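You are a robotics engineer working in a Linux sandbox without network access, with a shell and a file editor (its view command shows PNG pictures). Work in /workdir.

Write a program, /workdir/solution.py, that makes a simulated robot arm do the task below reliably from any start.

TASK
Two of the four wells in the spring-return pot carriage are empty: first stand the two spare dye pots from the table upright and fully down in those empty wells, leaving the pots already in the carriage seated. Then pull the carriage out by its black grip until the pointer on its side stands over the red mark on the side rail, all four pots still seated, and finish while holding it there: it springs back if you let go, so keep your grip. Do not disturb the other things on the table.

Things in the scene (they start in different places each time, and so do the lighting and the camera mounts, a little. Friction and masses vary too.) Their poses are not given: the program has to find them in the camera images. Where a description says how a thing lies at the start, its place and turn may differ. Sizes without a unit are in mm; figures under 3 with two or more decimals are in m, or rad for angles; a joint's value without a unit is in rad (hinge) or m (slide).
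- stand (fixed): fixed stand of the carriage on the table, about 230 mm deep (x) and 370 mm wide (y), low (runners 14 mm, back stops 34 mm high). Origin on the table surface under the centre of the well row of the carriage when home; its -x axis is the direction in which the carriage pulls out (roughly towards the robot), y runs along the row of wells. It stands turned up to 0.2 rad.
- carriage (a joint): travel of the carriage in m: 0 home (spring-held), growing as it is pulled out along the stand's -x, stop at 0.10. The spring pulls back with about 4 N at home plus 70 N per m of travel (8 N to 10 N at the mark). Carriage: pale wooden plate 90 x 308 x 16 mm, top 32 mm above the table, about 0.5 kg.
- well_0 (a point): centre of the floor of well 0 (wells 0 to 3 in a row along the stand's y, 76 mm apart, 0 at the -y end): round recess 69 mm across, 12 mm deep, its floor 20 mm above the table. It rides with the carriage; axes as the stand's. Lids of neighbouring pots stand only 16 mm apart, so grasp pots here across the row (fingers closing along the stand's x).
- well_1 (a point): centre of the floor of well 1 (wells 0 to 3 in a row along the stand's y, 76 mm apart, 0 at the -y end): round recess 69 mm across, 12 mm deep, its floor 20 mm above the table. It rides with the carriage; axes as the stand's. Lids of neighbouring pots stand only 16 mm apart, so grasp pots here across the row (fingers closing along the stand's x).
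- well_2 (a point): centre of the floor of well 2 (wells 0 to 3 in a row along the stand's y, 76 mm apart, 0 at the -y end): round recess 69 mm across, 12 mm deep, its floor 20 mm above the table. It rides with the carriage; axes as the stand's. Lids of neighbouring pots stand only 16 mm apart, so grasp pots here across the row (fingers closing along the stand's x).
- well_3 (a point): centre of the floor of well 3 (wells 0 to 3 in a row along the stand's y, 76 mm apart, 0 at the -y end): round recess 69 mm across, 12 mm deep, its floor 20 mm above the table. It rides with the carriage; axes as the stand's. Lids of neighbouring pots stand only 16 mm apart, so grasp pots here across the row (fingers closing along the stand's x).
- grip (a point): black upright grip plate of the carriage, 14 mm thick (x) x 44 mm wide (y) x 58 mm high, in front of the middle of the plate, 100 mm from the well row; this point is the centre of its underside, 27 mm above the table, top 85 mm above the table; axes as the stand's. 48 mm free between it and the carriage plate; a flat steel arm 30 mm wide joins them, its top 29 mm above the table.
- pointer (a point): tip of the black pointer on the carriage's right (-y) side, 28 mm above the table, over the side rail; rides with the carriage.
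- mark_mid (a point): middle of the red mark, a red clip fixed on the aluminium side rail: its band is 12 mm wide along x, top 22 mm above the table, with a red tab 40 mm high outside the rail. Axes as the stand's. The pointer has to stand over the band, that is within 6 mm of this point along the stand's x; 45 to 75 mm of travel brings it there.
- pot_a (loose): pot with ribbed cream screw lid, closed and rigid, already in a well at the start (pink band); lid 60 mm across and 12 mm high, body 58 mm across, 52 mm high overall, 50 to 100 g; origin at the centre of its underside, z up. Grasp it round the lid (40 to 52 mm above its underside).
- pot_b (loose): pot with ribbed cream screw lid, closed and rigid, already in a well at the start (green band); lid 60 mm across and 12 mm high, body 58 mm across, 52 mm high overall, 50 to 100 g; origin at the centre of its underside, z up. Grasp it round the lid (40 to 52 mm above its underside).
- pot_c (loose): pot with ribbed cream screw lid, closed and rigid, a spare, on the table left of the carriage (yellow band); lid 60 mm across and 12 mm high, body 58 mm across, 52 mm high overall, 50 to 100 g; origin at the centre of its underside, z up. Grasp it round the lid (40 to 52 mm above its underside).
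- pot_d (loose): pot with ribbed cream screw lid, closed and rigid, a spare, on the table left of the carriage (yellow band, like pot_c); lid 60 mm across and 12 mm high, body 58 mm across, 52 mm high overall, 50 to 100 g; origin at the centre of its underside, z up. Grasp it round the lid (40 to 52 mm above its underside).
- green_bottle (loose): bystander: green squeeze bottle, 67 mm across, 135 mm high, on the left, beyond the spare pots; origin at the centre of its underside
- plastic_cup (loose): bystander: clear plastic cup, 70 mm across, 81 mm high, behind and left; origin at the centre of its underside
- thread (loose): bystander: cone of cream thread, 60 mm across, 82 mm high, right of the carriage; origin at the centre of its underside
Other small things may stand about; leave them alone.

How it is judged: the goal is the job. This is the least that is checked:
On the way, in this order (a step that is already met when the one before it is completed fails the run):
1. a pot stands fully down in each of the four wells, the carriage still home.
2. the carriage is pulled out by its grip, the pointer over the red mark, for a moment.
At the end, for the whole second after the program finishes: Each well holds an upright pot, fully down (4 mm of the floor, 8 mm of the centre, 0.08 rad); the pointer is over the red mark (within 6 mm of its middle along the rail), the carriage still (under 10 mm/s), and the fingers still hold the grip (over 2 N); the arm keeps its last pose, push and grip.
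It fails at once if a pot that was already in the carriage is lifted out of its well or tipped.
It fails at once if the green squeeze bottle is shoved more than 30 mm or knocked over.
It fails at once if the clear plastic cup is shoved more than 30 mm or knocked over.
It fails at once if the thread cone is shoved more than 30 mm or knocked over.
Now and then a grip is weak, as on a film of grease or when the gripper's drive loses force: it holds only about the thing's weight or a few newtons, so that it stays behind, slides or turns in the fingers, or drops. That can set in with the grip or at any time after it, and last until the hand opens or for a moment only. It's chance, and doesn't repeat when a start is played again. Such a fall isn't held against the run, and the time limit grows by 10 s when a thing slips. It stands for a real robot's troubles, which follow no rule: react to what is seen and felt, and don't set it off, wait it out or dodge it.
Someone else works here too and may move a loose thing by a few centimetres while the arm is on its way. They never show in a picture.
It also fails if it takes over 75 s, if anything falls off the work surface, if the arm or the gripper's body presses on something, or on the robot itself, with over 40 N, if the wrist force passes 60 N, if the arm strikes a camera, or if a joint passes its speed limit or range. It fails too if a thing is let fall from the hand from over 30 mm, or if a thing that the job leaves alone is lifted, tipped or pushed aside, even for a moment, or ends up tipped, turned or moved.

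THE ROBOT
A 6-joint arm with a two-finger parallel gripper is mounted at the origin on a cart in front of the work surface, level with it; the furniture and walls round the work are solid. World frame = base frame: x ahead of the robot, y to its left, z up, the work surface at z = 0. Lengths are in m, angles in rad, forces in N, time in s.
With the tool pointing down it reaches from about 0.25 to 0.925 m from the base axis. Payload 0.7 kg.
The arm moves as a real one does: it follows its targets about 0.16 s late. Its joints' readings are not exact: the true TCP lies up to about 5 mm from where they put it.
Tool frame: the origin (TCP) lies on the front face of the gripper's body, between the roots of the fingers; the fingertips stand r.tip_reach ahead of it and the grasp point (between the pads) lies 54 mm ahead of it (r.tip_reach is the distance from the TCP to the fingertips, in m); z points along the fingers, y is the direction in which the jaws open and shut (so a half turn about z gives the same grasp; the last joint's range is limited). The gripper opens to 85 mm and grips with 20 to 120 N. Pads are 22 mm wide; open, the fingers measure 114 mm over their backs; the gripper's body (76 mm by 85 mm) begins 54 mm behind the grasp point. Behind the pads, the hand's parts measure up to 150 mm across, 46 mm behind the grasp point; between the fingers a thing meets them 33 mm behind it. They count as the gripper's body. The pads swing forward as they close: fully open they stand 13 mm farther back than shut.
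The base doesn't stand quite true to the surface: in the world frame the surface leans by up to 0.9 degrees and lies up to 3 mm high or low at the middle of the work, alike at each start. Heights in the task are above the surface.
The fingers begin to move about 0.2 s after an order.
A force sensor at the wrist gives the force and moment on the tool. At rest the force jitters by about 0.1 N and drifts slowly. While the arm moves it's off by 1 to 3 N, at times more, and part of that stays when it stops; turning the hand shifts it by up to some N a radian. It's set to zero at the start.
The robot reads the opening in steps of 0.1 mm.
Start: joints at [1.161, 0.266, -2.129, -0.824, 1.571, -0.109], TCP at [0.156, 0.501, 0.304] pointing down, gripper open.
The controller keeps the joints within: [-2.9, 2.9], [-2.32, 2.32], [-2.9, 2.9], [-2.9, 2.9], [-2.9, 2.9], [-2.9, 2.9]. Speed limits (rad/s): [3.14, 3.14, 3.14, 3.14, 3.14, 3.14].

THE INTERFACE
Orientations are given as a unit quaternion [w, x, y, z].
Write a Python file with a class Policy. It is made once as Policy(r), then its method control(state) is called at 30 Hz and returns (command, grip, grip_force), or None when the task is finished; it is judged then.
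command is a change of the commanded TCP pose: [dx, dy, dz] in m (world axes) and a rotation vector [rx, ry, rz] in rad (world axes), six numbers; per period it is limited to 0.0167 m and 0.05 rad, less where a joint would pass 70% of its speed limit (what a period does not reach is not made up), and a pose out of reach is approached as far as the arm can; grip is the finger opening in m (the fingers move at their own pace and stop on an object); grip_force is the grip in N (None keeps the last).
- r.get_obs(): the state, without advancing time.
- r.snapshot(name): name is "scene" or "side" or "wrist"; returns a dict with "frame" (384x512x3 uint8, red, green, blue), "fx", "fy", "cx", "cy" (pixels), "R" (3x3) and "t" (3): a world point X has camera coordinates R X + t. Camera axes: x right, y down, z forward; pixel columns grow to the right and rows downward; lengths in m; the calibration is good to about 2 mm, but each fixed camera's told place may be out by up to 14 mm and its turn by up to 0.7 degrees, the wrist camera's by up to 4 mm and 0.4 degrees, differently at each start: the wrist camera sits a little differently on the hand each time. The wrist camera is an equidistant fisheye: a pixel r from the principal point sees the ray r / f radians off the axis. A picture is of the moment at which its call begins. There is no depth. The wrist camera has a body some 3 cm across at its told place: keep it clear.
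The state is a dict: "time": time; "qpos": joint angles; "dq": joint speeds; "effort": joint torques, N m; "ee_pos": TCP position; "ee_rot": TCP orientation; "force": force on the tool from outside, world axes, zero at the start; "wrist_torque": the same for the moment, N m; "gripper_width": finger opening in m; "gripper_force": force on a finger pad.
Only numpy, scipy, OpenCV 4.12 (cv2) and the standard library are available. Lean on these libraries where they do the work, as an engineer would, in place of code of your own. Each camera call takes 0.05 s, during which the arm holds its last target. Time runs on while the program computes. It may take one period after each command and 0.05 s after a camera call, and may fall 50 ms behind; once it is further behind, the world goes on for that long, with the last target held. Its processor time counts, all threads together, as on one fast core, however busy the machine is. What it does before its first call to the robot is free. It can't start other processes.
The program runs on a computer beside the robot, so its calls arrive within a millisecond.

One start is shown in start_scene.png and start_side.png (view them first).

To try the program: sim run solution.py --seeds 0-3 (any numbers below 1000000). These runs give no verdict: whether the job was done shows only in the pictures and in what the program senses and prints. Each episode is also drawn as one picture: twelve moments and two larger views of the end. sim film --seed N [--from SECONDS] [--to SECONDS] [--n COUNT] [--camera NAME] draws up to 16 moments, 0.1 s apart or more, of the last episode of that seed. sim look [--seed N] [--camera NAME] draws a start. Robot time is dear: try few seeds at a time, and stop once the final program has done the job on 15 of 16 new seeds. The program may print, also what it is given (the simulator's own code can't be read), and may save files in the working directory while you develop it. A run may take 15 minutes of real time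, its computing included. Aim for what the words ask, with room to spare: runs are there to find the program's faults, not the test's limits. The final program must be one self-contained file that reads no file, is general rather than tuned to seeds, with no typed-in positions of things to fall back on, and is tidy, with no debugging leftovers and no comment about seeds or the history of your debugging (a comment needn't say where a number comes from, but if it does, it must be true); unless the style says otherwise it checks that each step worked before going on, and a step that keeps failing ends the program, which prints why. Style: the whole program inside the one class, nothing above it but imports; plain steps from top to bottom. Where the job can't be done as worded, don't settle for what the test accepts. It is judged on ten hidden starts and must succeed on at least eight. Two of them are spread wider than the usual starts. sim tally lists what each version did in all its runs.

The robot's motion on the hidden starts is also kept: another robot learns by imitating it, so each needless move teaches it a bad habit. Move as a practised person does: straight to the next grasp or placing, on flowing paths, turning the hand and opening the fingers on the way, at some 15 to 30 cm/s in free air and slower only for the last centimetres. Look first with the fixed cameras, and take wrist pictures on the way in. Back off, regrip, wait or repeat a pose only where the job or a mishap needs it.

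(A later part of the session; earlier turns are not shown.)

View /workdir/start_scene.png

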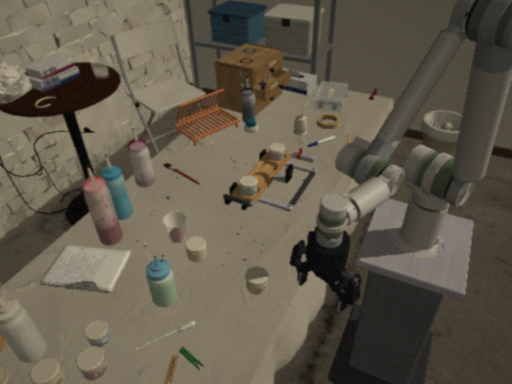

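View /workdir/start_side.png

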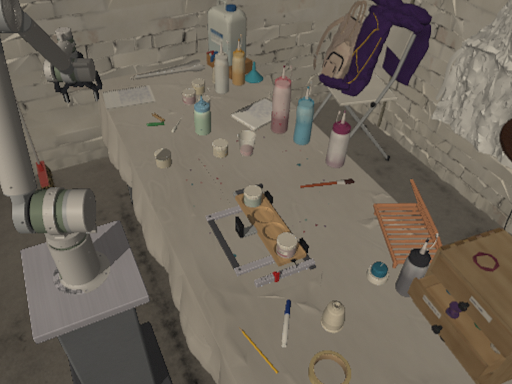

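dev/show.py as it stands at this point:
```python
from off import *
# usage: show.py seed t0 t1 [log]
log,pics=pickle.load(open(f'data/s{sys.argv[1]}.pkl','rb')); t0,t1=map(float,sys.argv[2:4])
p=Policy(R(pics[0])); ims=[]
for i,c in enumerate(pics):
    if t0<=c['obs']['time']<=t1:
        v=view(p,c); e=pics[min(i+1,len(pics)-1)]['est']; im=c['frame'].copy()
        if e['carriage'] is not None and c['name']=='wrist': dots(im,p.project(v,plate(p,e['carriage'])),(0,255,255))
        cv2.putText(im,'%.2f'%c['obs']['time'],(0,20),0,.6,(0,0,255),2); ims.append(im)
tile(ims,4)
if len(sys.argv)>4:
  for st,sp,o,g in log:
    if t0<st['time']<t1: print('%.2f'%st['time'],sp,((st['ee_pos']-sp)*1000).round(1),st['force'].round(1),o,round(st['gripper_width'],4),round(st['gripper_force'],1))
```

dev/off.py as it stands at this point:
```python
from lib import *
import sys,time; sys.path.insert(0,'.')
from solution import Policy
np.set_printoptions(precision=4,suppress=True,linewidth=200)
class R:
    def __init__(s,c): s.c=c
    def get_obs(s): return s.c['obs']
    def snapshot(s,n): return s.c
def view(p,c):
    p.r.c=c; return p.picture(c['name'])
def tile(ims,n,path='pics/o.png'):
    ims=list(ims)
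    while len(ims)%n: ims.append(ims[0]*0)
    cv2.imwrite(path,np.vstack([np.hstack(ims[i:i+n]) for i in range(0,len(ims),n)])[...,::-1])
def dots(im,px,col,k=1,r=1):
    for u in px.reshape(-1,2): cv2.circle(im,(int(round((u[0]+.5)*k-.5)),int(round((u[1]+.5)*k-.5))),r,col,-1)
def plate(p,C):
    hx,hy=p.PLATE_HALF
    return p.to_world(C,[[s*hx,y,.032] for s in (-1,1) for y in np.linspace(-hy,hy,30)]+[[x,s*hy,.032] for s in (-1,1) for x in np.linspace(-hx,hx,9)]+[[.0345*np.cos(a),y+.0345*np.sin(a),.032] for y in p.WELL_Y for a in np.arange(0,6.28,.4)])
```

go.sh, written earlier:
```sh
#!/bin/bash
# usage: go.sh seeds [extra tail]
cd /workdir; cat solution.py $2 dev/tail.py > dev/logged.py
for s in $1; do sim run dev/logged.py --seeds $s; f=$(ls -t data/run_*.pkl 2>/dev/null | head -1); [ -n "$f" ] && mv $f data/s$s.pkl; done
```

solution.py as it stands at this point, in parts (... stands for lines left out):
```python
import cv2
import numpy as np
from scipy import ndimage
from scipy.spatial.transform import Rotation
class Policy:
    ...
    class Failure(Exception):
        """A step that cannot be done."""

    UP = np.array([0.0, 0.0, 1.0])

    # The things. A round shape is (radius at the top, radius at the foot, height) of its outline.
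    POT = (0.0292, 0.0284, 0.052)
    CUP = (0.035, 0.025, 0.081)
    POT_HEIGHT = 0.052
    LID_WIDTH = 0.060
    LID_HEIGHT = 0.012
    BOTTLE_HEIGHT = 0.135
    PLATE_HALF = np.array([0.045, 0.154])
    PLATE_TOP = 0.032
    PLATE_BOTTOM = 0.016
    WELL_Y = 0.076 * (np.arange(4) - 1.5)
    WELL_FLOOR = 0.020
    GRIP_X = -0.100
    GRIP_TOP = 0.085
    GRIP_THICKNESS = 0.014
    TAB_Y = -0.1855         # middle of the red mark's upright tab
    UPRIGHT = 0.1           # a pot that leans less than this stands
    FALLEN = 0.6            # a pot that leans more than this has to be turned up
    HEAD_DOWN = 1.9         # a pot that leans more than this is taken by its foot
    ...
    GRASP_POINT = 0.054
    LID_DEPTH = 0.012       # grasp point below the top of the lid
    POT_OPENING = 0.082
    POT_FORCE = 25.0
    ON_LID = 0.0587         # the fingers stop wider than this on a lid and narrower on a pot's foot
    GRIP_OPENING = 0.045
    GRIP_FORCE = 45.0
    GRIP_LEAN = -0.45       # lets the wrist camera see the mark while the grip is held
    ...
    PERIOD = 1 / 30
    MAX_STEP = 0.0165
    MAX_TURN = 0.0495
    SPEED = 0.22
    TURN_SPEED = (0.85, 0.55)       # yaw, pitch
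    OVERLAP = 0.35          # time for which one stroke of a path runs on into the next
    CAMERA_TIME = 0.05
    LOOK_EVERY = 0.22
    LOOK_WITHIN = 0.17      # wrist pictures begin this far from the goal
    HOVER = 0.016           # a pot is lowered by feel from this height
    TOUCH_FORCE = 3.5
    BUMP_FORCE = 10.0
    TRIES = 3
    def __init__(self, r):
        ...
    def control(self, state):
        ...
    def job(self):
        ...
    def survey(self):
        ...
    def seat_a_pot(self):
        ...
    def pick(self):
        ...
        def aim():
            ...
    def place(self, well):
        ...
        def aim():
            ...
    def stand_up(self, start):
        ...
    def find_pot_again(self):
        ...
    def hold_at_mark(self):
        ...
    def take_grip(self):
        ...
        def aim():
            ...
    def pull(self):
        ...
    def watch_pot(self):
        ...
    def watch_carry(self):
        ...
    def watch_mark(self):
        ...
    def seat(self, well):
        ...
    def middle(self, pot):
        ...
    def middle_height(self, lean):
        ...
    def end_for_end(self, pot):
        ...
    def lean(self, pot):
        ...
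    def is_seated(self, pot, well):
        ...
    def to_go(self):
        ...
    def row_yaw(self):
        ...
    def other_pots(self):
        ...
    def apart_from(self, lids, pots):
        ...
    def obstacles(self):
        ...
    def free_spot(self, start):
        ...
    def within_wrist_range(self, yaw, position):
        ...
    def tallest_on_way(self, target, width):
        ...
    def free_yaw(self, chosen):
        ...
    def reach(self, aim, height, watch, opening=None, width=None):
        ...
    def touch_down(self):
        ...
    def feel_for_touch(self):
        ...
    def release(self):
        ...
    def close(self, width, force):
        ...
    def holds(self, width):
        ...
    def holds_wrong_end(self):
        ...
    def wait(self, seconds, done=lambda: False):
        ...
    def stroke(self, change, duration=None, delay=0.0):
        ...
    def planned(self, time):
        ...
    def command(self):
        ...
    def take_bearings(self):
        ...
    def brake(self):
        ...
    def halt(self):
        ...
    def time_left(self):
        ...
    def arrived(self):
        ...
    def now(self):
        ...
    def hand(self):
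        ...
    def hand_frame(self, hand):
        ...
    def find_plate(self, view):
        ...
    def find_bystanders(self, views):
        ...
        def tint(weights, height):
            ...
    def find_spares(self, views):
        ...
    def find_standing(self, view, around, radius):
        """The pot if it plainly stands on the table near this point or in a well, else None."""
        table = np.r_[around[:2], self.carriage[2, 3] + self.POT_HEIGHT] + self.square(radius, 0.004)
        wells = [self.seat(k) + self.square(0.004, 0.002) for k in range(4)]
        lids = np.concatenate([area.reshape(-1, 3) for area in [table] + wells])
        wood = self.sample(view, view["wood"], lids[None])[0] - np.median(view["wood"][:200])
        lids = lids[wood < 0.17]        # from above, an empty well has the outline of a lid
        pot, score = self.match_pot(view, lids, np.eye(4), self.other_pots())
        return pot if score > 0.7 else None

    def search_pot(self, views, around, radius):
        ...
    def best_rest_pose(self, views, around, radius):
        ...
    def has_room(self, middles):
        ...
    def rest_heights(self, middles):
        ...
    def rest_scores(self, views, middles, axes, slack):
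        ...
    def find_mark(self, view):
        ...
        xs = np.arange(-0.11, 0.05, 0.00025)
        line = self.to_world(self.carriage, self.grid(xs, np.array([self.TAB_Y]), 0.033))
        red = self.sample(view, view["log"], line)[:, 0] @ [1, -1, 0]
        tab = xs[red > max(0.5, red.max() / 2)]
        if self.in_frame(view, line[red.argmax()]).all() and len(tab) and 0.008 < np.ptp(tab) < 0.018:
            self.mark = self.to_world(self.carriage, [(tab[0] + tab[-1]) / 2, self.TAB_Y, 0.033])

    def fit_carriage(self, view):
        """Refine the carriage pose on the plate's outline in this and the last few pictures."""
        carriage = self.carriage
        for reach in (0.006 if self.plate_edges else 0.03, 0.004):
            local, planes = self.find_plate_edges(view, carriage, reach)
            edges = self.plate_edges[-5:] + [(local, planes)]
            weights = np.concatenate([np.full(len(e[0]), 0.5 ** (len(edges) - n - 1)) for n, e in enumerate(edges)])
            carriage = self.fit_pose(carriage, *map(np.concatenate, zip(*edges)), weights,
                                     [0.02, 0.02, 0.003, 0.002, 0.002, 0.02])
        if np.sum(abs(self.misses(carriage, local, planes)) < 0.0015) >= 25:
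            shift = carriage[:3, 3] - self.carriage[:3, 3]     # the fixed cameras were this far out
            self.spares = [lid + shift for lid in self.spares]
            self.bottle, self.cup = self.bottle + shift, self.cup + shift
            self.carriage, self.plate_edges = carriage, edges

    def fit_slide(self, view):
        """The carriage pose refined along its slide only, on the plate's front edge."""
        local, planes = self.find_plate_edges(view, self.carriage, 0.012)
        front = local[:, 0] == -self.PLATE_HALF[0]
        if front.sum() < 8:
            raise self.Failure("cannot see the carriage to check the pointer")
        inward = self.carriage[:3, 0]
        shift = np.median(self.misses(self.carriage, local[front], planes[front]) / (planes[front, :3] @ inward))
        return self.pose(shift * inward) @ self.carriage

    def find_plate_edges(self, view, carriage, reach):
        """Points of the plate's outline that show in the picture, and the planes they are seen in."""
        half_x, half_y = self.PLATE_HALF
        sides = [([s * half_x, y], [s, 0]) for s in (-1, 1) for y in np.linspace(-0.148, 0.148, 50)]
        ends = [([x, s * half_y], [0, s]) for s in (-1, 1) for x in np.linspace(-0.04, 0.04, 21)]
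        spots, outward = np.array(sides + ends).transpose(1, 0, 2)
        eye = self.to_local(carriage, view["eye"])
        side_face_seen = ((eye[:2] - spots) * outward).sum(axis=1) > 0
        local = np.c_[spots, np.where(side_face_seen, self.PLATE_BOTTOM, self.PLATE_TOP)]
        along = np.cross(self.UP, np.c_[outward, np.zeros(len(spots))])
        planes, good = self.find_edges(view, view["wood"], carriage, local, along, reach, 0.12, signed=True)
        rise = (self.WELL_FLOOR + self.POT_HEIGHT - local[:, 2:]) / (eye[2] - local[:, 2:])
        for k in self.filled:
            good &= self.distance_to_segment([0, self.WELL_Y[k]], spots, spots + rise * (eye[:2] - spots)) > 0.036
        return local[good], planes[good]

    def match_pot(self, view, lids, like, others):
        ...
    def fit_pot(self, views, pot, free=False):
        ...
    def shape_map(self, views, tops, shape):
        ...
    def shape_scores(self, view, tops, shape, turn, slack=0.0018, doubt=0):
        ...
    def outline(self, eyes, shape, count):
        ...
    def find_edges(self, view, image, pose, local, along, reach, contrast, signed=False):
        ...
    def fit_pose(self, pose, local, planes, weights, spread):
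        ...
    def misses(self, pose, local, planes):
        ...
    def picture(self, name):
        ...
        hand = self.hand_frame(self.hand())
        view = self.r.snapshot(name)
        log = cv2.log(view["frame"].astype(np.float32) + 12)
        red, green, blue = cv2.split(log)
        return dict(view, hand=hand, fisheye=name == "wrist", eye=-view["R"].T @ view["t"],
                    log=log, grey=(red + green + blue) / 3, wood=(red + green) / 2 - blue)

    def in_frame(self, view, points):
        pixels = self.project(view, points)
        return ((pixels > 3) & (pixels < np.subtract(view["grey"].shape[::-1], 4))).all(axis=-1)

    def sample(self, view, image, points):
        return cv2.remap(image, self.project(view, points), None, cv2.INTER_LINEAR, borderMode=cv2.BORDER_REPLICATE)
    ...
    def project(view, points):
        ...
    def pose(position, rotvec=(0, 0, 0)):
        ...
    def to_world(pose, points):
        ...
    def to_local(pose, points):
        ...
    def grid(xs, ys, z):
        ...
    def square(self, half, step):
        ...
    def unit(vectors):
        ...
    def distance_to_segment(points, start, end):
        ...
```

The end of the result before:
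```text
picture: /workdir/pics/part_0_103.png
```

```bash
cd /workdir && cat > dev/d3.py <<'EOF'

_Real = Policy
class Policy(_Real):
    def control(s, st):
        if st['time'] > 8: return None
        return super().control(st)
EOF
cat > dev/d3.py <<'EOF'

_Real = Policy
class Policy(_Real):
    def control(s, st):
        return None if st['time'] > 7.6 else super().control(st)
EOF
dev/go.sh 103 dev/d3.py; python3 dev/show.py 103 0 8; python3 - <<'EOF'
import sys; sys.path.insert(0,'dev')
from off import *
log,pics=pickle.load(open('data/s103.pkl','rb')); p=Policy(R(pics[0]))
for c in pics[:2]: print(c['name'],np.array(p.find_plate(view(p,c))))
for c in pics[2:]: print(c['obs']['time'],c['est']['carriage'][:3,3])
EOF
```

View /workdir/pics/o.png

```text
seed 103: ran (9.02 s, 0.6 s of it while the program computed)
  peaks (forces smoothed over 0.04 s; joint_speed as a share of its limit): {'wrist_N': 20.35, 'joint_speed': 0.29}; upsets: ['pot_c was moved 18 mm at 2.4 s']
seed 103 drawn, picture: /workdir/pics/film_33_103.png
1 run
side [0.532 0.048 0.14 ]
scene [0.54  0.024 0.14 ]
2.1667 [0.536 0.036 0.   ]
2.4833 [0.536 0.036 0.   ]
2.8 [0.536 0.036 0.   ]
3.1167 [0.536 0.036 0.   ]
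3.4333 [0.536 0.036 0.   ]
5.6167 [0.536 0.036 0.   ]
5.9333 [ 0.5403  0.0129 -0.0044]
6.25 [ 0.5407  0.0125 -0.0035]
6.5667 [ 0.5409  0.0128 -0.0037]
7.2167 [ 0.5411  0.0129 -0.0035]
7.3333 [ 0.5411  0.0129 -0.0035]
7.6167 [ 0.5411  0.0129 -0.0035]
7.6667 [ 0.5411  0.0129 -0.0035]
```

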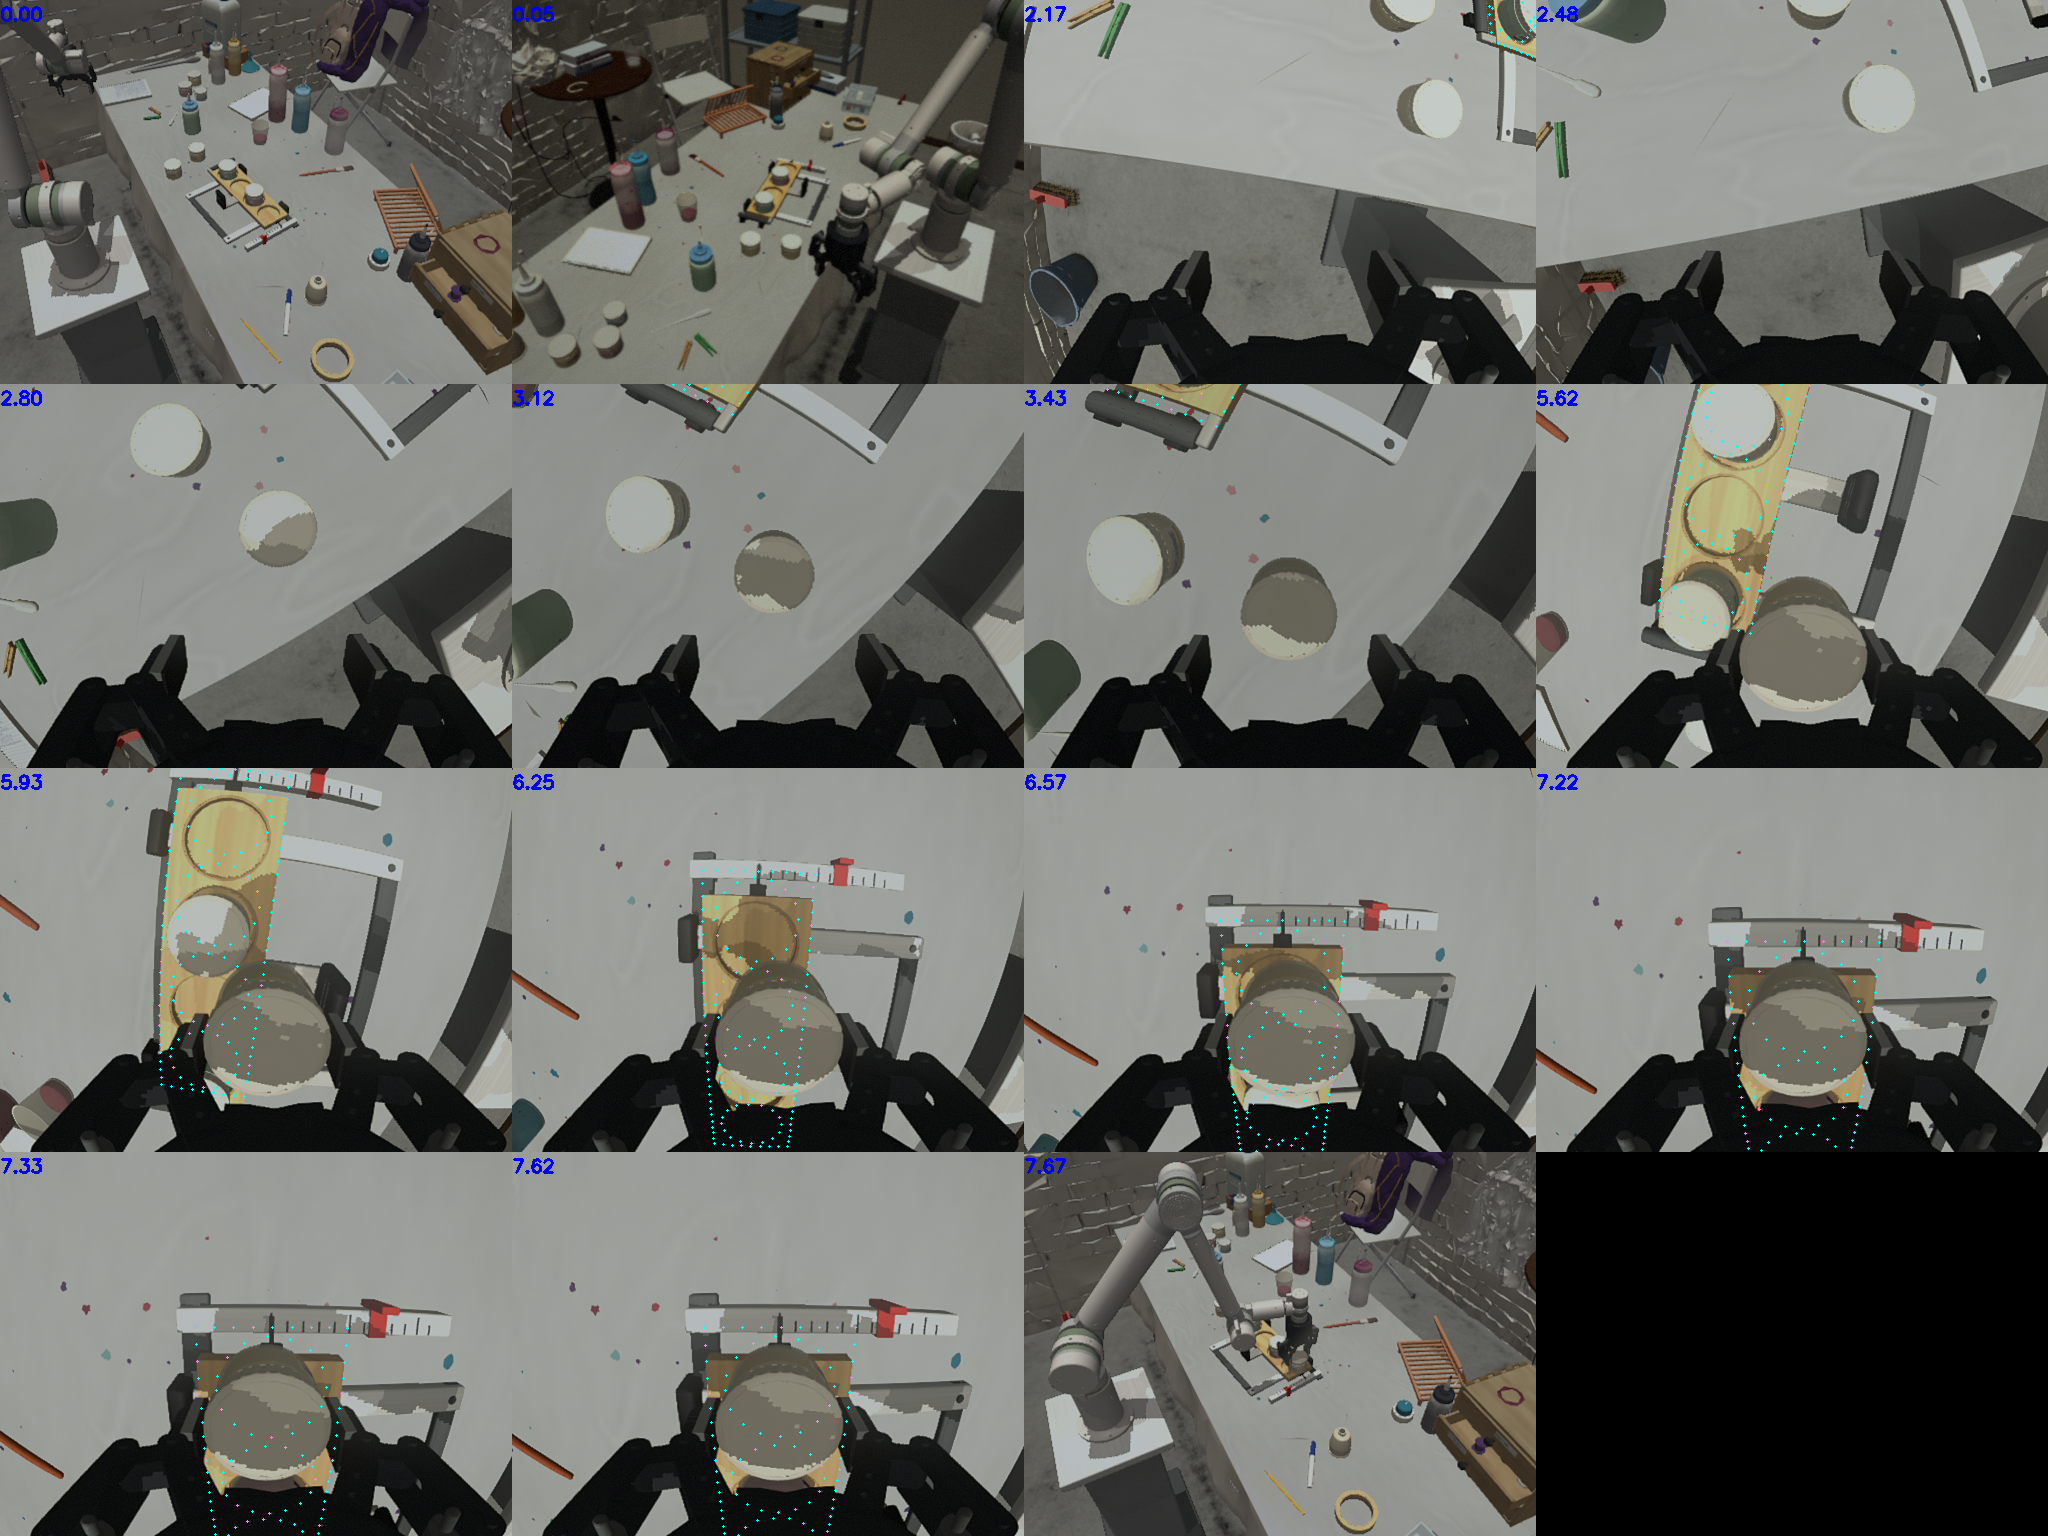

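```bash
cd /workdir && cat > dev/t18.py <<'EOF'
from off import *
F={'37':{0,2},'7':{0,2},'23':{1,3},'24':{0,3},'1':{1,3},'2':{0,2},'14':{0,3},'20':{2,3},'5':{2,3},'11':{0,3},'12':{2,3},'drop6b':{1,2},'103':{1,3}}
res={}
for name,f in F.items():
    log,pics=pickle.load(open(f'data/s{name}.pkl','rb')); p=Policy(R(pics[0]))
    ref=[c['est']['carriage'] for c in pics if c['est']['carriage'] is not None and c['est']['mark'] is None][-1]
    if name=='103': ref=ref@p.pose([0,.0195,0])
    f=set(f); was=False; n=0
    for i,c in enumerate(pics[:-3]):
        if c['name']!='wrist': continue
        v=view(p,c); hold=abs(c['obs']['gripper_width']-.06)<.005
        if not hold:
            if was and v['hand'][2,3]<.075 and len(f)<4: f.add(min(set(range(4))-f))
            was=False; continue
        was=True
        if len(f)==4: break
        out=[]
        for rad in (.0345,.036,.0375):
            sh=np.arange(-.036,.0361,.001); votes=0
            for k in set(range(4))-f:
                rims=p.to_world(ref,p.grid(np.zeros(1),p.WELL_Y[k]+sh,.032))[0]
                ins=rims[:,None]+p.square(.018,.009).reshape(-1,3)
                wood=(p.sample(v,v['wood'],ins)-np.median(v['wood'][:200])>.17)&p.in_frame(v,ins)
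                votes=votes+np.maximum(p.shape_scores(v,rims,(rad,rad,.0001),np.eye(3),.001),0)*wood.mean(axis=1)
            b=votes.argmax(); sec=votes[abs(sh-sh[b])>.007].max()
            out.append('%5.0f %.2f/%.2f'%(sh[b]*1000,votes[b],sec))
        print(name,'%.2f'%c['obs']['time'],sorted(f),'z%.3f'%v['hand'][2,3],' | '.join(out))
EOF
python3 dev/t18.py
```

```text
37 5.95 [0, 2] z0.135     2 0.87/0.41 |     3 0.89/0.46 |     4 0.58/0.51
37 6.27 [0, 2] z0.134     2 0.87/0.66 |     4 0.91/0.59 |     4 0.76/0.60
37 6.58 [0, 2] z0.132     3 0.89/0.36 |     4 0.84/0.54 |     5 0.66/0.52
37 6.90 [0, 2] z0.109     3 0.37/0.18 |     4 0.35/0.22 |     5 0.38/0.26
37 7.62 [0, 2] z0.059     3 0.11/0.05 |   -28 0.10/0.08 |   -16 0.11/0.09
37 13.58 [0, 1, 2] z0.126    28 0.01/0.00 |    28 0.02/0.00 |    27 0.01/0.00
37 13.90 [0, 1, 2] z0.127     3 0.84/0.53 |     3 0.96/0.60 |     3 0.81/0.57
37 14.22 [0, 1, 2] z0.127     2 0.89/0.39 |     2 0.86/0.44 |     4 0.64/0.52
37 14.53 [0, 1, 2] z0.105     1 0.40/0.14 |     3 0.38/0.18 |     5 0.38/0.21
37 15.32 [0, 1, 2] z0.057     0 0.11/0.03 |     3 0.12/0.06 |   -17 0.11/0.07
7 26.73 [0, 2] z0.145     0 0.91/0.36 |     1 0.85/0.44 |     3 0.81/0.57
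7 27.05 [0, 2] z0.146     4 1.01/0.57 |     4 0.94/0.54 |     3 0.87/0.61
7 27.37 [0, 2] z0.149     0 0.81/0.54 |     2 0.90/0.41 |     1 0.71/0.57
7 27.68 [0, 2] z0.140     1 0.63/0.19 |     2 0.67/0.24 |     5 0.44/0.22
7 28.70 [0, 2] z0.063     1 0.13/0.09 |     1 0.11/0.05 |     1 0.07/0.02
7 33.45 [0, 1, 2] z0.131    32 0.05/0.03 |    32 0.06/0.04 |    32 0.06/0.05
7 33.77 [0, 1, 2] z0.133    -1 0.94/0.73 |     2 0.97/0.52 |     1 0.84/0.60
7 34.08 [0, 1, 2] z0.134    -1 0.73/0.38 |     0 0.71/0.46 |    -7 0.52/0.45
7 35.23 [0, 1, 2] z0.061    -2 0.08/0.02 |     0 0.09/0.02 |     0 0.05/0.05
23 6.28 [1, 3] z0.145     2 0.89/0.46 |     4 0.84/0.60 |     5 0.73/0.65
23 6.59 [1, 3] z0.145     9 0.72/0.53 |     7 0.66/0.51 |     8 0.54/0.51
23 6.91 [1, 3] z0.142     4 0.80/0.28 |     5 0.73/0.54 |     8 0.48/0.45
23 7.22 [1, 3] z0.122     0 0.18/0.15 |     6 0.25/0.19 |     7 0.22/0.19
23 8.07 [1, 3] z0.055    -8 0.05/0.04 |   -36 0.04/0.03 |   -31 0.07/0.04
23 12.18 [0, 1, 3] z0.126     7 0.06/0.06 |    30 0.07/0.04 |    28 0.06/0.05
23 12.49 [0, 1, 3] z0.130     3 0.58/0.43 |     7 0.42/0.41 |    12 0.51/0.40
23 12.81 [0, 1, 3] z0.127     3 0.83/0.36 |     4 0.66/0.51 |     7 0.56/0.49
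23 13.12 [0, 1, 3] z0.105     3 0.13/0.10 |     3 0.13/0.09 |     6 0.09/0.06
23 13.97 [0, 1, 3] z0.055    -8 0.02/0.00 |    -7 0.02/0.02 |    -4 0.02/0.01
24 26.66 [0, 3] z0.139     6 0.79/0.66 |     2 0.91/0.53 |     7 0.57/0.56
24 26.98 [0, 3] z0.142     0 1.52/0.92 |     2 1.72/0.93 |     2 1.38/0.91
24 27.29 [0, 3] z0.144    -1 0.88/0.47 |     1 0.88/0.49 |     2 0.67/0.58
24 27.61 [0, 3] z0.120    -1 0.51/0.25 |     0 0.40/0.27 |     4 0.38/0.20
24 28.39 [0, 3] z0.059    -1 0.13/0.05 |     2 0.12/0.07 |     4 0.09/0.04
24 33.17 [0, 1, 3] z0.128   -36 0.00/0.00 |   -36 0.00/0.00 |   -36 0.00/0.00
24 33.49 [0, 1, 3] z0.128     3 0.97/0.50 |     2 0.95/0.56 |     1 0.73/0.54
24 33.81 [0, 1, 3] z0.129     3 0.80/0.64 |     1 0.84/0.45 |     2 0.68/0.49
24 34.86 [0, 1, 3] z0.057    -2 0.06/0.06 |     0 0.06/0.05 |     4 0.05/0.04
1 4.08 [1, 3] z0.041   -36 0.00/0.00 |   -36 0.00/0.00 |   -36 0.00/0.00
1 4.39 [1, 3] z0.096   -36 0.00/0.00 |   -36 0.00/0.00 |   -36 0.00/0.00
1 4.71 [1, 3] z0.144   -36 0.00/0.00 |   -36 0.00/0.00 |   -36 0.00/0.00
1 5.03 [1, 3] z0.146   -36 0.00/0.00 |   -36 0.00/0.00 |   -36 0.00/0.00
1 5.34 [1, 3] z0.146   -36 0.00/0.00 |   -36 0.00/0.00 |   -36 0.00/0.00
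1 5.66 [1, 3] z0.146    36 0.03/0.02 |    35 0.04/0.02 |    22 0.03/0.02
1 5.97 [1, 3] z0.148    29 0.04/0.04 |    28 0.08/0.03 |    25 0.06/0.05
1 6.29 [1, 3] z0.146   -21 0.11/0.08 |   -19 0.07/0.06 |   -16 0.11/0.06
1 6.61 [1, 3] z0.146   -17 0.08/0.03 |   -18 0.05/0.04 |    34 0.04/0.03
1 6.92 [1, 3] z0.145   -18 0.05/0.05 |    19 0.05/0.03 |   -13 0.07/0.04
1 7.24 [1, 3] z0.112   -20 0.09/0.05 |   -35 0.08/0.05 |   -34 0.08/0.03
1 7.99 [1, 3] z0.061   -20 0.04/0.03 |   -36 0.05/0.03 |   -34 0.05/0.05
1 12.29 [0, 1, 3] z0.041   -36 0.00/0.00 |   -36 0.00/0.00 |   -36 0.00/0.00
1 12.61 [0, 1, 3] z0.097   -36 0.00/0.00 |   -36 0.00/0.00 |   -36 0.00/0.00
1 12.93 [0, 1, 3] z0.131   -36 0.00/0.00 |   -36 0.00/0.00 |   -36 0.00/0.00
1 13.24 [0, 1, 3] z0.132   -36 0.00/0.00 |   -36 0.00/0.00 |   -36 0.00/0.00
1 13.56 [0, 1, 3] z0.132     7 0.01/0.01 |    34 0.01/0.01 |    33 0.01/0.01
1 13.88 [0, 1, 3] z0.132    30 0.04/0.02 |    28 0.06/0.01 |    24 0.05/0.01
1 14.19 [0, 1, 3] z0.132    21 0.08/0.05 |    19 0.10/0.04 |    18 0.07/0.05
1 14.51 [0, 1, 3] z0.110   -22 0.10/0.04 |   -20 0.11/0.04 |   -20 0.10/0.03
1 15.26 [0, 1, 3] z0.060   -27 0.05/0.05 |   -21 0.06/0.03 |   -20 0.04/0.02
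2 4.45 [0, 2] z0.033   -36 0.00/0.00 |   -36 0.00/0.00 |   -36 0.00/0.00
2 4.77 [0, 2] z0.087   -36 0.00/0.00 |   -36 0.00/0.00 |   -36 0.00/0.00
2 5.08 [0, 2] z0.136   -36 0.00/0.00 |   -36 0.00/0.00 |   -36 0.00/0.00
2 5.40 [0, 2] z0.139    35 0.00/0.00 |    35 0.00/0.00 |    34 0.00/0.00
2 5.72 [0, 2] z0.139   -23 0.03/0.01 |   -23 0.02/0.01 |   -23 0.02/0.01
2 6.03 [0, 2] z0.139    17 0.03/0.02 |    25 0.03/0.02 |    26 0.04/0.02
2 6.35 [0, 2] z0.139   -26 0.02/0.01 |   -35 0.02/0.02 |   -26 0.02/0.02
2 6.67 [0, 2] z0.134    22 0.02/0.01 |    23 0.02/0.01 |    28 0.01/0.01
2 7.65 [0, 2] z0.053    -8 0.01/0.01 |   -30 0.01/0.01 |   -32 0.01/0.01
2 10.90 [0, 1, 2] z0.040    23 0.00/0.00 |    31 0.01/0.00 |    31 0.01/0.00
2 11.22 [0, 1, 2] z0.094    28 0.01/0.01 |    32 0.01/0.01 |    24 0.01/0.01
2 11.53 [0, 1, 2] z0.129   -21 0.02/0.02 |   -31 0.03/0.02 |   -29 0.03/0.01
2 11.85 [0, 1, 2] z0.126    19 0.02/0.01 |    21 0.02/0.01 |    23 0.02/0.01
2 12.77 [0, 1, 2] z0.058   -20 0.01/0.01 |   -16 0.01/0.01 |   -35 0.01/0.01
14 4.92 [0, 3] z0.132    -3 0.70/0.54 |    -3 0.63/0.46 |     9 0.66/0.56
14 5.24 [0, 3] z0.134    -1 1.80/0.89 |    -2 1.66/1.13 |    -4 1.23/1.07
14 5.56 [0, 3] z0.135    -1 0.78/0.43 |    -2 0.74/0.44 |     1 0.51/0.37
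14 5.88 [0, 3] z0.107    -2 0.15/0.08 |     0 0.16/0.11 |     1 0.15/0.10
14 6.66 [0, 3] z0.061    -7 0.06/0.05 |   -12 0.08/0.05 |     2 0.09/0.07
14 11.44 [0, 1, 3] z0.130    31 0.00/0.00 |    31 0.00/0.00 |    31 0.00/0.00
14 11.76 [0, 1, 3] z0.130    -2 0.86/0.56 |    -1 0.91/0.58 |     0 0.69/0.63
14 12.07 [0, 1, 3] z0.131    -2 0.72/0.35 |    -1 0.78/0.47 |     0 0.64/0.55
14 13.16 [0, 1, 3] z0.060    -5 0.01/0.01 |   -33 0.02/0.01 |   -34 0.05/0.02
20 4.30 [2, 3] z0.042   -36 0.00/0.00 |   -36 0.00/0.00 |   -36 0.00/0.00
20 4.62 [2, 3] z0.094   -36 0.00/0.00 |   -36 0.00/0.00 |   -36 0.00/0.00
20 4.93 [2, 3] z0.140   -36 0.00/0.00 |   -36 0.00/0.00 |   -36 0.00/0.00
20 5.25 [2, 3] z0.146   -36 0.00/0.00 |   -36 0.00/0.00 |   -36 0.00/0.00
20 5.57 [2, 3] z0.146   -36 0.00/0.00 |   -36 0.00/0.00 |   -36 0.00/0.00
20 5.88 [2, 3] z0.146    18 0.07/0.03 |    18 0.08/0.05 |    17 0.08/0.04
20 6.20 [2, 3] z0.147    30 0.08/0.06 |    36 0.11/0.09 |    31 0.07/0.06
20 6.52 [2, 3] z0.146   -36 0.09/0.05 |   -34 0.08/0.04 |   -33 0.08/0.05
20 6.83 [2, 3] z0.144   -18 0.07/0.03 |   -17 0.05/0.04 |   -16 0.04/0.03
20 7.15 [2, 3] z0.107    -9 0.04/0.04 |   -36 0.06/0.04 |   -13 0.05/0.03
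20 7.97 [2, 3] z0.060   -21 0.06/0.05 |   -36 0.05/0.05 |   -36 0.06/0.04
20 11.72 [0, 2, 3] z0.039   -36 0.00/0.00 |   -36 0.00/0.00 |   -36 0.00/0.00
20 12.03 [0, 2, 3] z0.093   -36 0.00/0.00 |   -36 0.00/0.00 |   -36 0.00/0.00
20 12.35 [0, 2, 3] z0.130   -36 0.00/0.00 |   -36 0.00/0.00 |   -36 0.00/0.00
20 12.67 [0, 2, 3] z0.132   -36 0.00/0.00 |   -36 0.00/0.00 |   -36 0.00/0.00
20 12.98 [0, 2, 3] z0.130    20 0.05/0.05 |    18 0.07/0.06 |    29 0.04/0.03
20 13.30 [0, 2, 3] z0.130    16 0.05/0.05 |    35 0.07/0.05 |    35 0.05/0.03
20 13.62 [0, 2, 3] z0.118   -33 0.08/0.04 |   -33 0.08/0.03 |   -31 0.05/0.03
20 14.47 [0, 2, 3] z0.058   -35 0.08/0.04 |   -31 0.09/0.03 |   -32 0.08/0.03
5 4.34 [2, 3] z0.041   -36 0.00/0.00 |   -36 0.00/0.00 |   -36 0.00/0.00
5 4.66 [2, 3] z0.094   -36 0.00/0.00 |   -36 0.00/0.00 |   -36 0.00/0.00
5 4.97 [2, 3] z0.142   -36 0.00/0.00 |   -36 0.00/0.00 |   -36 0.00/0.00
5 5.29 [2, 3] z0.148    32 0.10/0.03 |    31 0.10/0.02 |    30 0.10/0.03
5 5.61 [2, 3] z0.147   -10 0.06/0.04 |   -29 0.05/0.05 |    26 0.05/0.04
5 5.92 [2, 3] z0.142   -16 0.04/0.03 |   -31 0.04/0.04 |   -34 0.06/0.04
5 6.24 [2, 3] z0.142    -1 0.20/0.14 |     2 0.19/0.15 |     3 0.20/0.17
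5 6.56 [2, 3] z0.135     0 0.07/0.05 |    14 0.07/0.06 |    -3 0.11/0.11
5 7.51 [2, 3] z0.059   -36 0.07/0.03 |   -35 0.06/0.05 |   -36 0.07/0.05
5 11.21 [0, 2, 3] z0.039   -36 0.00/0.00 |   -36 0.00/0.00 |   -36 0.00/0.00
5 11.53 [0, 2, 3] z0.094   -36 0.00/0.00 |   -36 0.00/0.00 |   -36 0.00/0.00
5 11.84 [0, 2, 3] z0.141   -36 0.00/0.00 |   -36 0.00/0.00 |   -36 0.00/0.00
5 12.16 [0, 2, 3] z0.141    35 0.03/0.01 |    34 0.03/0.01 |    35 0.02/0.02
5 12.47 [0, 2, 3] z0.141    19 0.04/0.04 |    30 0.04/0.04 |    34 0.03/0.03
5 12.79 [0, 2, 3] z0.142    35 0.04/0.04 |     9 0.05/0.04 |    14 0.05/0.04
5 13.11 [0, 2, 3] z0.122   -33 0.07/0.04 |   -32 0.07/0.03 |   -31 0.06/0.04
5 13.93 [0, 2, 3] z0.058   -32 0.08/0.03 |   -32 0.08/0.03 |   -31 0.07/0.04
11 4.46 [0, 3] z0.038   -36 0.00/0.00 |   -36 0.00/0.00 |   -36 0.00/0.00
11 4.78 [0, 3] z0.091   -36 0.00/0.00 |   -36 0.00/0.00 |   -36 0.00/0.00
11 5.09 [0, 3] z0.139   -36 0.00/0.00 |   -36 0.00/0.00 |   -36 0.00/0.00
11 5.41 [0, 3] z0.144   -36 0.00/0.00 |   -36 0.00/0.00 |   -36 0.00/0.00
11 5.72 [0, 3] z0.145    22 0.08/0.04 |     5 0.05/0.05 |    12 0.05/0.04
11 6.04 [0, 3] z0.143   -22 0.07/0.07 |   -17 0.06/0.06 |   -20 0.13/0.05
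11 6.36 [0, 3] z0.135   -10 0.08/0.07 |   -11 0.08/0.06 |   -17 0.09/0.06
11 6.67 [0, 3] z0.116   -30 0.11/0.06 |   -31 0.09/0.07 |   -16 0.11/0.08
11 7.49 [0, 3] z0.056   -32 0.08/0.06 |   -33 0.04/0.03 |     7 0.03/0.02
11 11.31 [0, 1, 3] z0.037   -36 0.00/0.00 |   -36 0.00/0.00 |   -36 0.00/0.00
11 11.62 [0, 1, 3] z0.090   -36 0.00/0.00 |   -36 0.00/0.00 |   -36 0.00/0.00
11 11.94 [0, 1, 3] z0.128   -36 0.00/0.00 |   -36 0.00/0.00 |   -36 0.00/0.00
11 12.26 [0, 1, 3] z0.128   -36 0.00/0.00 |   -36 0.00/0.00 |   -36 0.00/0.00
11 12.57 [0, 1, 3] z0.128    36 0.03/0.03 |    16 0.04/0.03 |    35 0.04/0.04
11 12.89 [0, 1, 3] z0.128    22 0.06/0.02 |    20 0.05/0.03 |    19 0.07/0.03
11 13.21 [0, 1, 3] z0.125   -25 0.09/0.07 |   -24 0.06/0.04 |   -24 0.06/0.05
11 14.16 [0, 1, 3] z0.056   -19 0.03/0.01 |   -19 0.03/0.01 |   -18 0.03/0.01
12 4.46 [2, 3] z0.044   -36 0.00/0.00 |   -36 0.00/0.00 |   -36 0.00/0.00
12 4.78 [2, 3] z0.098   -36 0.00/0.00 |   -36 0.00/0.00 |   -36 0.00/0.00
12 5.09 [2, 3] z0.145    35 0.00/0.00 |    34 0.01/0.00 |    35 0.01/0.00
12 5.41 [2, 3] z0.146    17 0.02/0.02 |   -12 0.03/0.02 |    36 0.04/0.03
12 5.72 [2, 3] z0.144    36 0.09/0.04 |    36 0.09/0.05 |    32 0.09/0.05
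12 6.04 [2, 3] z0.145   -35 0.06/0.03 |   -34 0.08/0.03 |   -33 0.08/0.02
12 6.36 [2, 3] z0.140   -19 0.04/0.01 |   -18 0.05/0.00 |   -18 0.04/0.03
12 7.31 [2, 3] z0.063   -18 0.02/0.01 |   -35 0.04/0.01 |   -34 0.05/0.01
12 10.26 [0, 2, 3] z0.044    10 0.05/0.04 |    10 0.04/0.04 |    20 0.04/0.03
12 14.97 [0, 2, 3] z0.044   -36 0.00/0.00 |   -36 0.00/0.00 |   -36 0.00/0.00
12 15.29 [0, 2, 3] z0.097   -36 0.00/0.00 |   -36 0.00/0.00 |   -36 0.00/0.00
12 15.61 [0, 2, 3] z0.133   -13 0.01/0.01 |   -31 0.01/0.01 |   -29 0.01/0.01
12 15.93 [0, 2, 3] z0.133   -34 0.01/0.00 |   -34 0.00/0.00 |   -30 0.01/0.00
12 16.24 [0, 2, 3] z0.133   -28 0.07/0.05 |   -26 0.07/0.06 |   -25 0.07/0.04
12 16.56 [0, 2, 3] z0.133   -30 0.05/0.03 |   -29 0.05/0.03 |   -27 0.05/0.02
12 16.88 [0, 2, 3] z0.131   -33 0.06/0.02 |   -33 0.05/0.04 |   -31 0.04/0.04
12 18.26 [0, 2, 3] z0.056   -31 0.09/0.03 |   -33 0.09/0.04 |   -28 0.07/0.04
drop6b 6.04 [1, 2] z0.145    -4 0.54/0.14 |     1 0.42/0.18 |     1 0.49/0.21
drop6b 40.22 [1, 2] z0.144    -2 0.88/0.41 |    -2 0.85/0.39 |     0 0.62/0.39
drop6b 40.53 [1, 2] z0.148    -1 0.91/0.69 |     2 0.96/0.49 |     1 0.87/0.55
drop6b 40.85 [1, 2] z0.149    -1 0.91/0.60 |     0 0.94/0.42 |     2 0.79/0.43
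drop6b 41.17 [1, 2] z0.130    -1 0.51/0.20 |     1 0.51/0.20 |     3 0.49/0.24
drop6b 42.02 [1, 2] z0.064    -1 0.11/0.09 |   -36 0.11/0.11 |     2 0.10/0.09
drop6b 46.57 [0, 1, 2] z0.130    19 0.04/0.02 |    29 0.03/0.03 |    28 0.04/0.02
drop6b 46.88 [0, 1, 2] z0.132     1 0.94/0.49 |     0 0.96/0.58 |    -1 0.86/0.60
drop6b 47.20 [0, 1, 2] z0.132    -2 0.95/0.39 |    -2 0.89/0.39 |     0 0.75/0.45
drop6b 48.22 [0, 1, 2] z0.061    -4 0.18/0.05 |    -2 0.13/0.03 |     0 0.11/0.03
103 5.62 [1, 3] z0.147     0 0.75/0.48 |     1 0.72/0.47 |     0 0.57/0.52
103 5.93 [1, 3] z0.146     2 0.94/0.52 |     1 1.06/0.57 |     0 0.84/0.64
103 6.25 [1, 3] z0.145    -2 0.75/0.49 |     1 0.71/0.42 |     2 0.57/0.42
103 6.57 [1, 3] z0.117    -2 0.09/0.09 |     0 0.14/0.08 |     2 0.15/0.13
103 7.22 [1, 3] z0.072   -13 0.01/0.01 |   -35 0.01/0.01 |   -34 0.02/0.01
```

```bash
cd /workdir && cp solution.py dev/sol_v32.py && python3 - <<'EOF'
s=open('/workdir/solution.py').read()
def rep(a,b):
    global s
    assert s.count(a)==1,(s.count(a),a)
    s=s.replace(a,b)
def between(a,b,new):
    global s
    i=s.index(a); j=s.index(b,i)
    s=s[:i]+new+s[j:]
rep('''    CUP = (0.035, 0.025, 0.081)
''','''    CUP = (0.035, 0.025, 0.081)
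    WELL_RIM = (0.035, 0.035, 0.0001)
''')
between('''    def fit_carriage(self, view):''','''            shift = carriage[:3, 3] - self.carriage''','''    def fit_carriage(self, view):
        """Refine the carriage pose on this and the last few pictures.

        The plate's sides place it across the row. Along the row the empty wells come first, because
        the plate's ends are often hidden; where an end shows, it gives the last millimetres.
        """

        def refit(carriage, *found):
            edges = self.plate_edges[-5:] + [tuple(map(np.concatenate, zip(*found)))]
            weights = np.concatenate([np.full(len(e[0]), 0.5 ** (len(edges) - n - 1)) for n, e in enumerate(edges)])
            spread = [0.02, 0.02, 0.003, 0.002, 0.002, 0.02]
            return self.fit_pose(carriage, *map(np.concatenate, zip(*edges)), weights, spread), edges

        local, planes = self.find_plate_edges(view, self.carriage, 0.006 if self.plate_edges else 0.03)
        sides = [part[abs(local[:, 0]) == self.PLATE_HALF[0]] for part in (local, planes)]
        carriage, _ = refit(self.carriage, sides)
        wells = self.find_wells(view, carriage)
        carriage, _ = refit(carriage, sides, wells)
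        outline = self.find_plate_edges(view, carriage, 0.005)
        carriage, edges = refit(carriage, outline, wells)
        if np.sum(abs(self.misses(carriage, *outline)) < 0.0015) >= 25:
''')
rep('''    def find_plate_edges(self''','''    def find_wells(self, view, carriage):
        """Centres of the empty wells in plain view and the planes across the row they lie in, ten times each."""
        local, planes, row = np.empty((0, 3)), np.empty((0, 4)), carriage[:3, 1]
        for k in set(range(4)) - self.filled:
            centre = np.array([0, self.WELL_Y[k], self.PLATE_TOP])
            rims = self.to_world(carriage, centre) + np.arange(-0.036, 0.0365, 0.001)[:, None] * row
            floors = rims[:, None] + self.square(0.018, 0.009).reshape(-1, 3)
            bare = self.is_wood(view, floors) & self.in_frame(view, floors)
            scores = self.shape_scores(view, rims, self.WELL_RIM, np.eye(3), 0.001) * bare.mean(axis=1)
            if scores.max() > 0.55:
                local = np.r_[local, 10 * [centre]]
                planes = np.r_[planes, 10 * [np.r_[row, row @ rims[scores.argmax()]]]]
        return local, planes

    def find_plate_edges(self''')
rep('''        wood = self.sample(view, view["wood"], lids[None])[0] - np.median(view["wood"][:200])
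        lids = lids[wood < 0.17]        # from above, an empty well has the outline of a lid
''','''        lids = lids[~self.is_wood(view, lids[None])[0]]     # from above, an empty well has the outline of a lid
''')
rep('''    def in_frame(self''','''    def is_wood(self, view, points):
        """Where a wrist picture is tinted more like wood than the table ahead of the fingers is."""
        return self.sample(view, view["wood"], points) > np.median(view["wood"][:200:4, ::4]) + 0.17

    def in_frame(self''')
open('/workdir/solution.py','w').write(s)
EOF
cat > dev/t19.py <<'EOF'
from off import *
from multiprocessing import Pool
cv2.setNumThreads(1)
F={'37':{0,2},'7':{0,2},'23':{1,3},'24':{0,3},'1':{1,3},'2':{0,2},'14':{0,3},'20':{2,3},'5':{2,3},'11':{0,3},'12':{2,3},'drop6b':{1,2},'103':{1,3}}
if len(sys.argv)>1: F=eval(sys.argv[1])
def job(name):
    f0=F[name]
    log,pics=pickle.load(open(f'data/s{name}.pkl','rb')); p=Policy(R(pics[0])); p.spares=[]; p.cup=p.bottle=np.zeros(3)
    seq=[];was=False;downs=[]
    for i,c in enumerate(pics[:-3]):
        if c['name']!='wrist': continue
        v=view(p,c); hold=abs(c['obs']['gripper_width']-.06)<.005; C=c['est']['carriage']
        d=p.to_local(C,v['hand'][:3,3])
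        if hold and np.hypot(d[0],max(abs(d[1])-.12,0))<.17 and not(name=='drop6b' and c['obs']['time']<30):
            if d[2]<.08 and abs(d[0])<.02: seq.append(('down',C))
            elif d[2]>.09: seq.append(('look',v))
    ref=[x for k,x in seq if k=='down']
    if name=='103': ref=[ref[0]@p.pose([0,.0195,0])]
    rng=np.random.default_rng(0); out=[]; dt=[]
    for t in range(10):
        p.carriage=ref[0]@p.pose([rng.uniform(-.015,.015),rng.uniform(-.025,.025),0],[0,0,rng.uniform(-.03,.03)]); p.carriage[2,3]=0
        p.filled=set(f0); p.plate_edges=[]; r=[]
        for k,x in seq:
            if k=='look': t0=time.process_time(); p.fit_carriage(x); dt.append(time.process_time()-t0)
            elif len(p.filled)<4 and len(r)<len(ref):
                w=min(set(range(4))-p.filled); r.append(p.to_local(ref[len(r)],p.seat(w))-[0,p.WELL_Y[w],.072]); p.filled.add(w)
        out.append(r)
    o=np.array(out)*1000
    return '%s %s %.3fs '%(name,f0,np.mean(dt))+' || '.join('%s..%s'%(o[:,j].min(0).round(1),o[:,j].max(0).round(1)) for j in range(o.shape[1]))
with Pool(4) as pool: print('\n'.join(pool.map(job,list(F))))
EOF
OMP_NUM_THREADS=1 OPENBLAS_NUM_THREADS=1 python3 dev/t19.py
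```

```text
37 {0, 2} 0.008s [-0.  -0.7 -0.3]..[-0.  -0.  -0.1] || [ 0.  -0.2 -0. ]..[ 0.1 -0.1  0. ]
7 {0, 2} 0.009s [ 0.1 -1.9 -0.1]..[ 0.1 -1.5  0.1] || [ 0.1 -0.4  0.3]..[ 0.1 -0.2  0.4]
23 {1, 3} 0.008s [-0.  -0.   0.1]..[-0.   0.2  0.2] || [0.  1.2 0.1]..[0.1 1.3 0.1]
24 {0, 3} 0.008s [-0.1 -0.8 -0.2]..[-0.  -0.3 -0.1] || [-0.   0.2  0. ]..[0.  0.5 0.1]
1 {1, 3} 0.008s [-0.  -0.1 -0. ]..[-0.   0.2  0. ] || [-0.   0.1  0.1]..[0.1 2.  0.2]
2 {0, 2} 0.007s [-0.  -3.4 -0.2]..[ 0.  -2.3  0.1] || [-0.2 -3.3  1. ]..[-0.1 -2.1  1.5]
14 {0, 3} 0.009s [-0.  -0.1 -0.2]..[-0.   0.  -0.1] || [ 0.  -0.2 -0.1]..[ 0.  -0.1 -0. ]
20 {2, 3} 0.008s [-0.  -0.3  0. ]..[ 0.  -0.1  0.1] || [ 0.  -0.1  0. ]..[ 0.1 -0.   0. ]
5 {2, 3} 0.007s [-0.1 -0.7  0.5]..[-0.  -0.4  0.8] || [-0.1 -1.6 -0.3]..[-0.  -1.4 -0.3]
11 {0, 3} 0.008s [ 0.1 -0.6  0. ]..[ 0.1 -0.4  0.1] || [ 0.2 -1.7  0.2]..[ 0.2 -1.6  0.2]
12 {2, 3} 0.008s [-0.1 -0.7  0.1]..[ 0.  -0.3  0.3] || [ 0.  -0.7 -0.2]..[ 0.  -0.4 -0.1]
drop6b {1, 2} 0.009s [ 0.  -0.1 -0.3]..[ 0.1 -0.1 -0.3] || [ 0.1 -0.2  0.1]..[ 0.1 -0.2  0.2]
103 {1, 3} 0.009s [0.  1.2 1. ]..[0.1 1.4 1.2]
```

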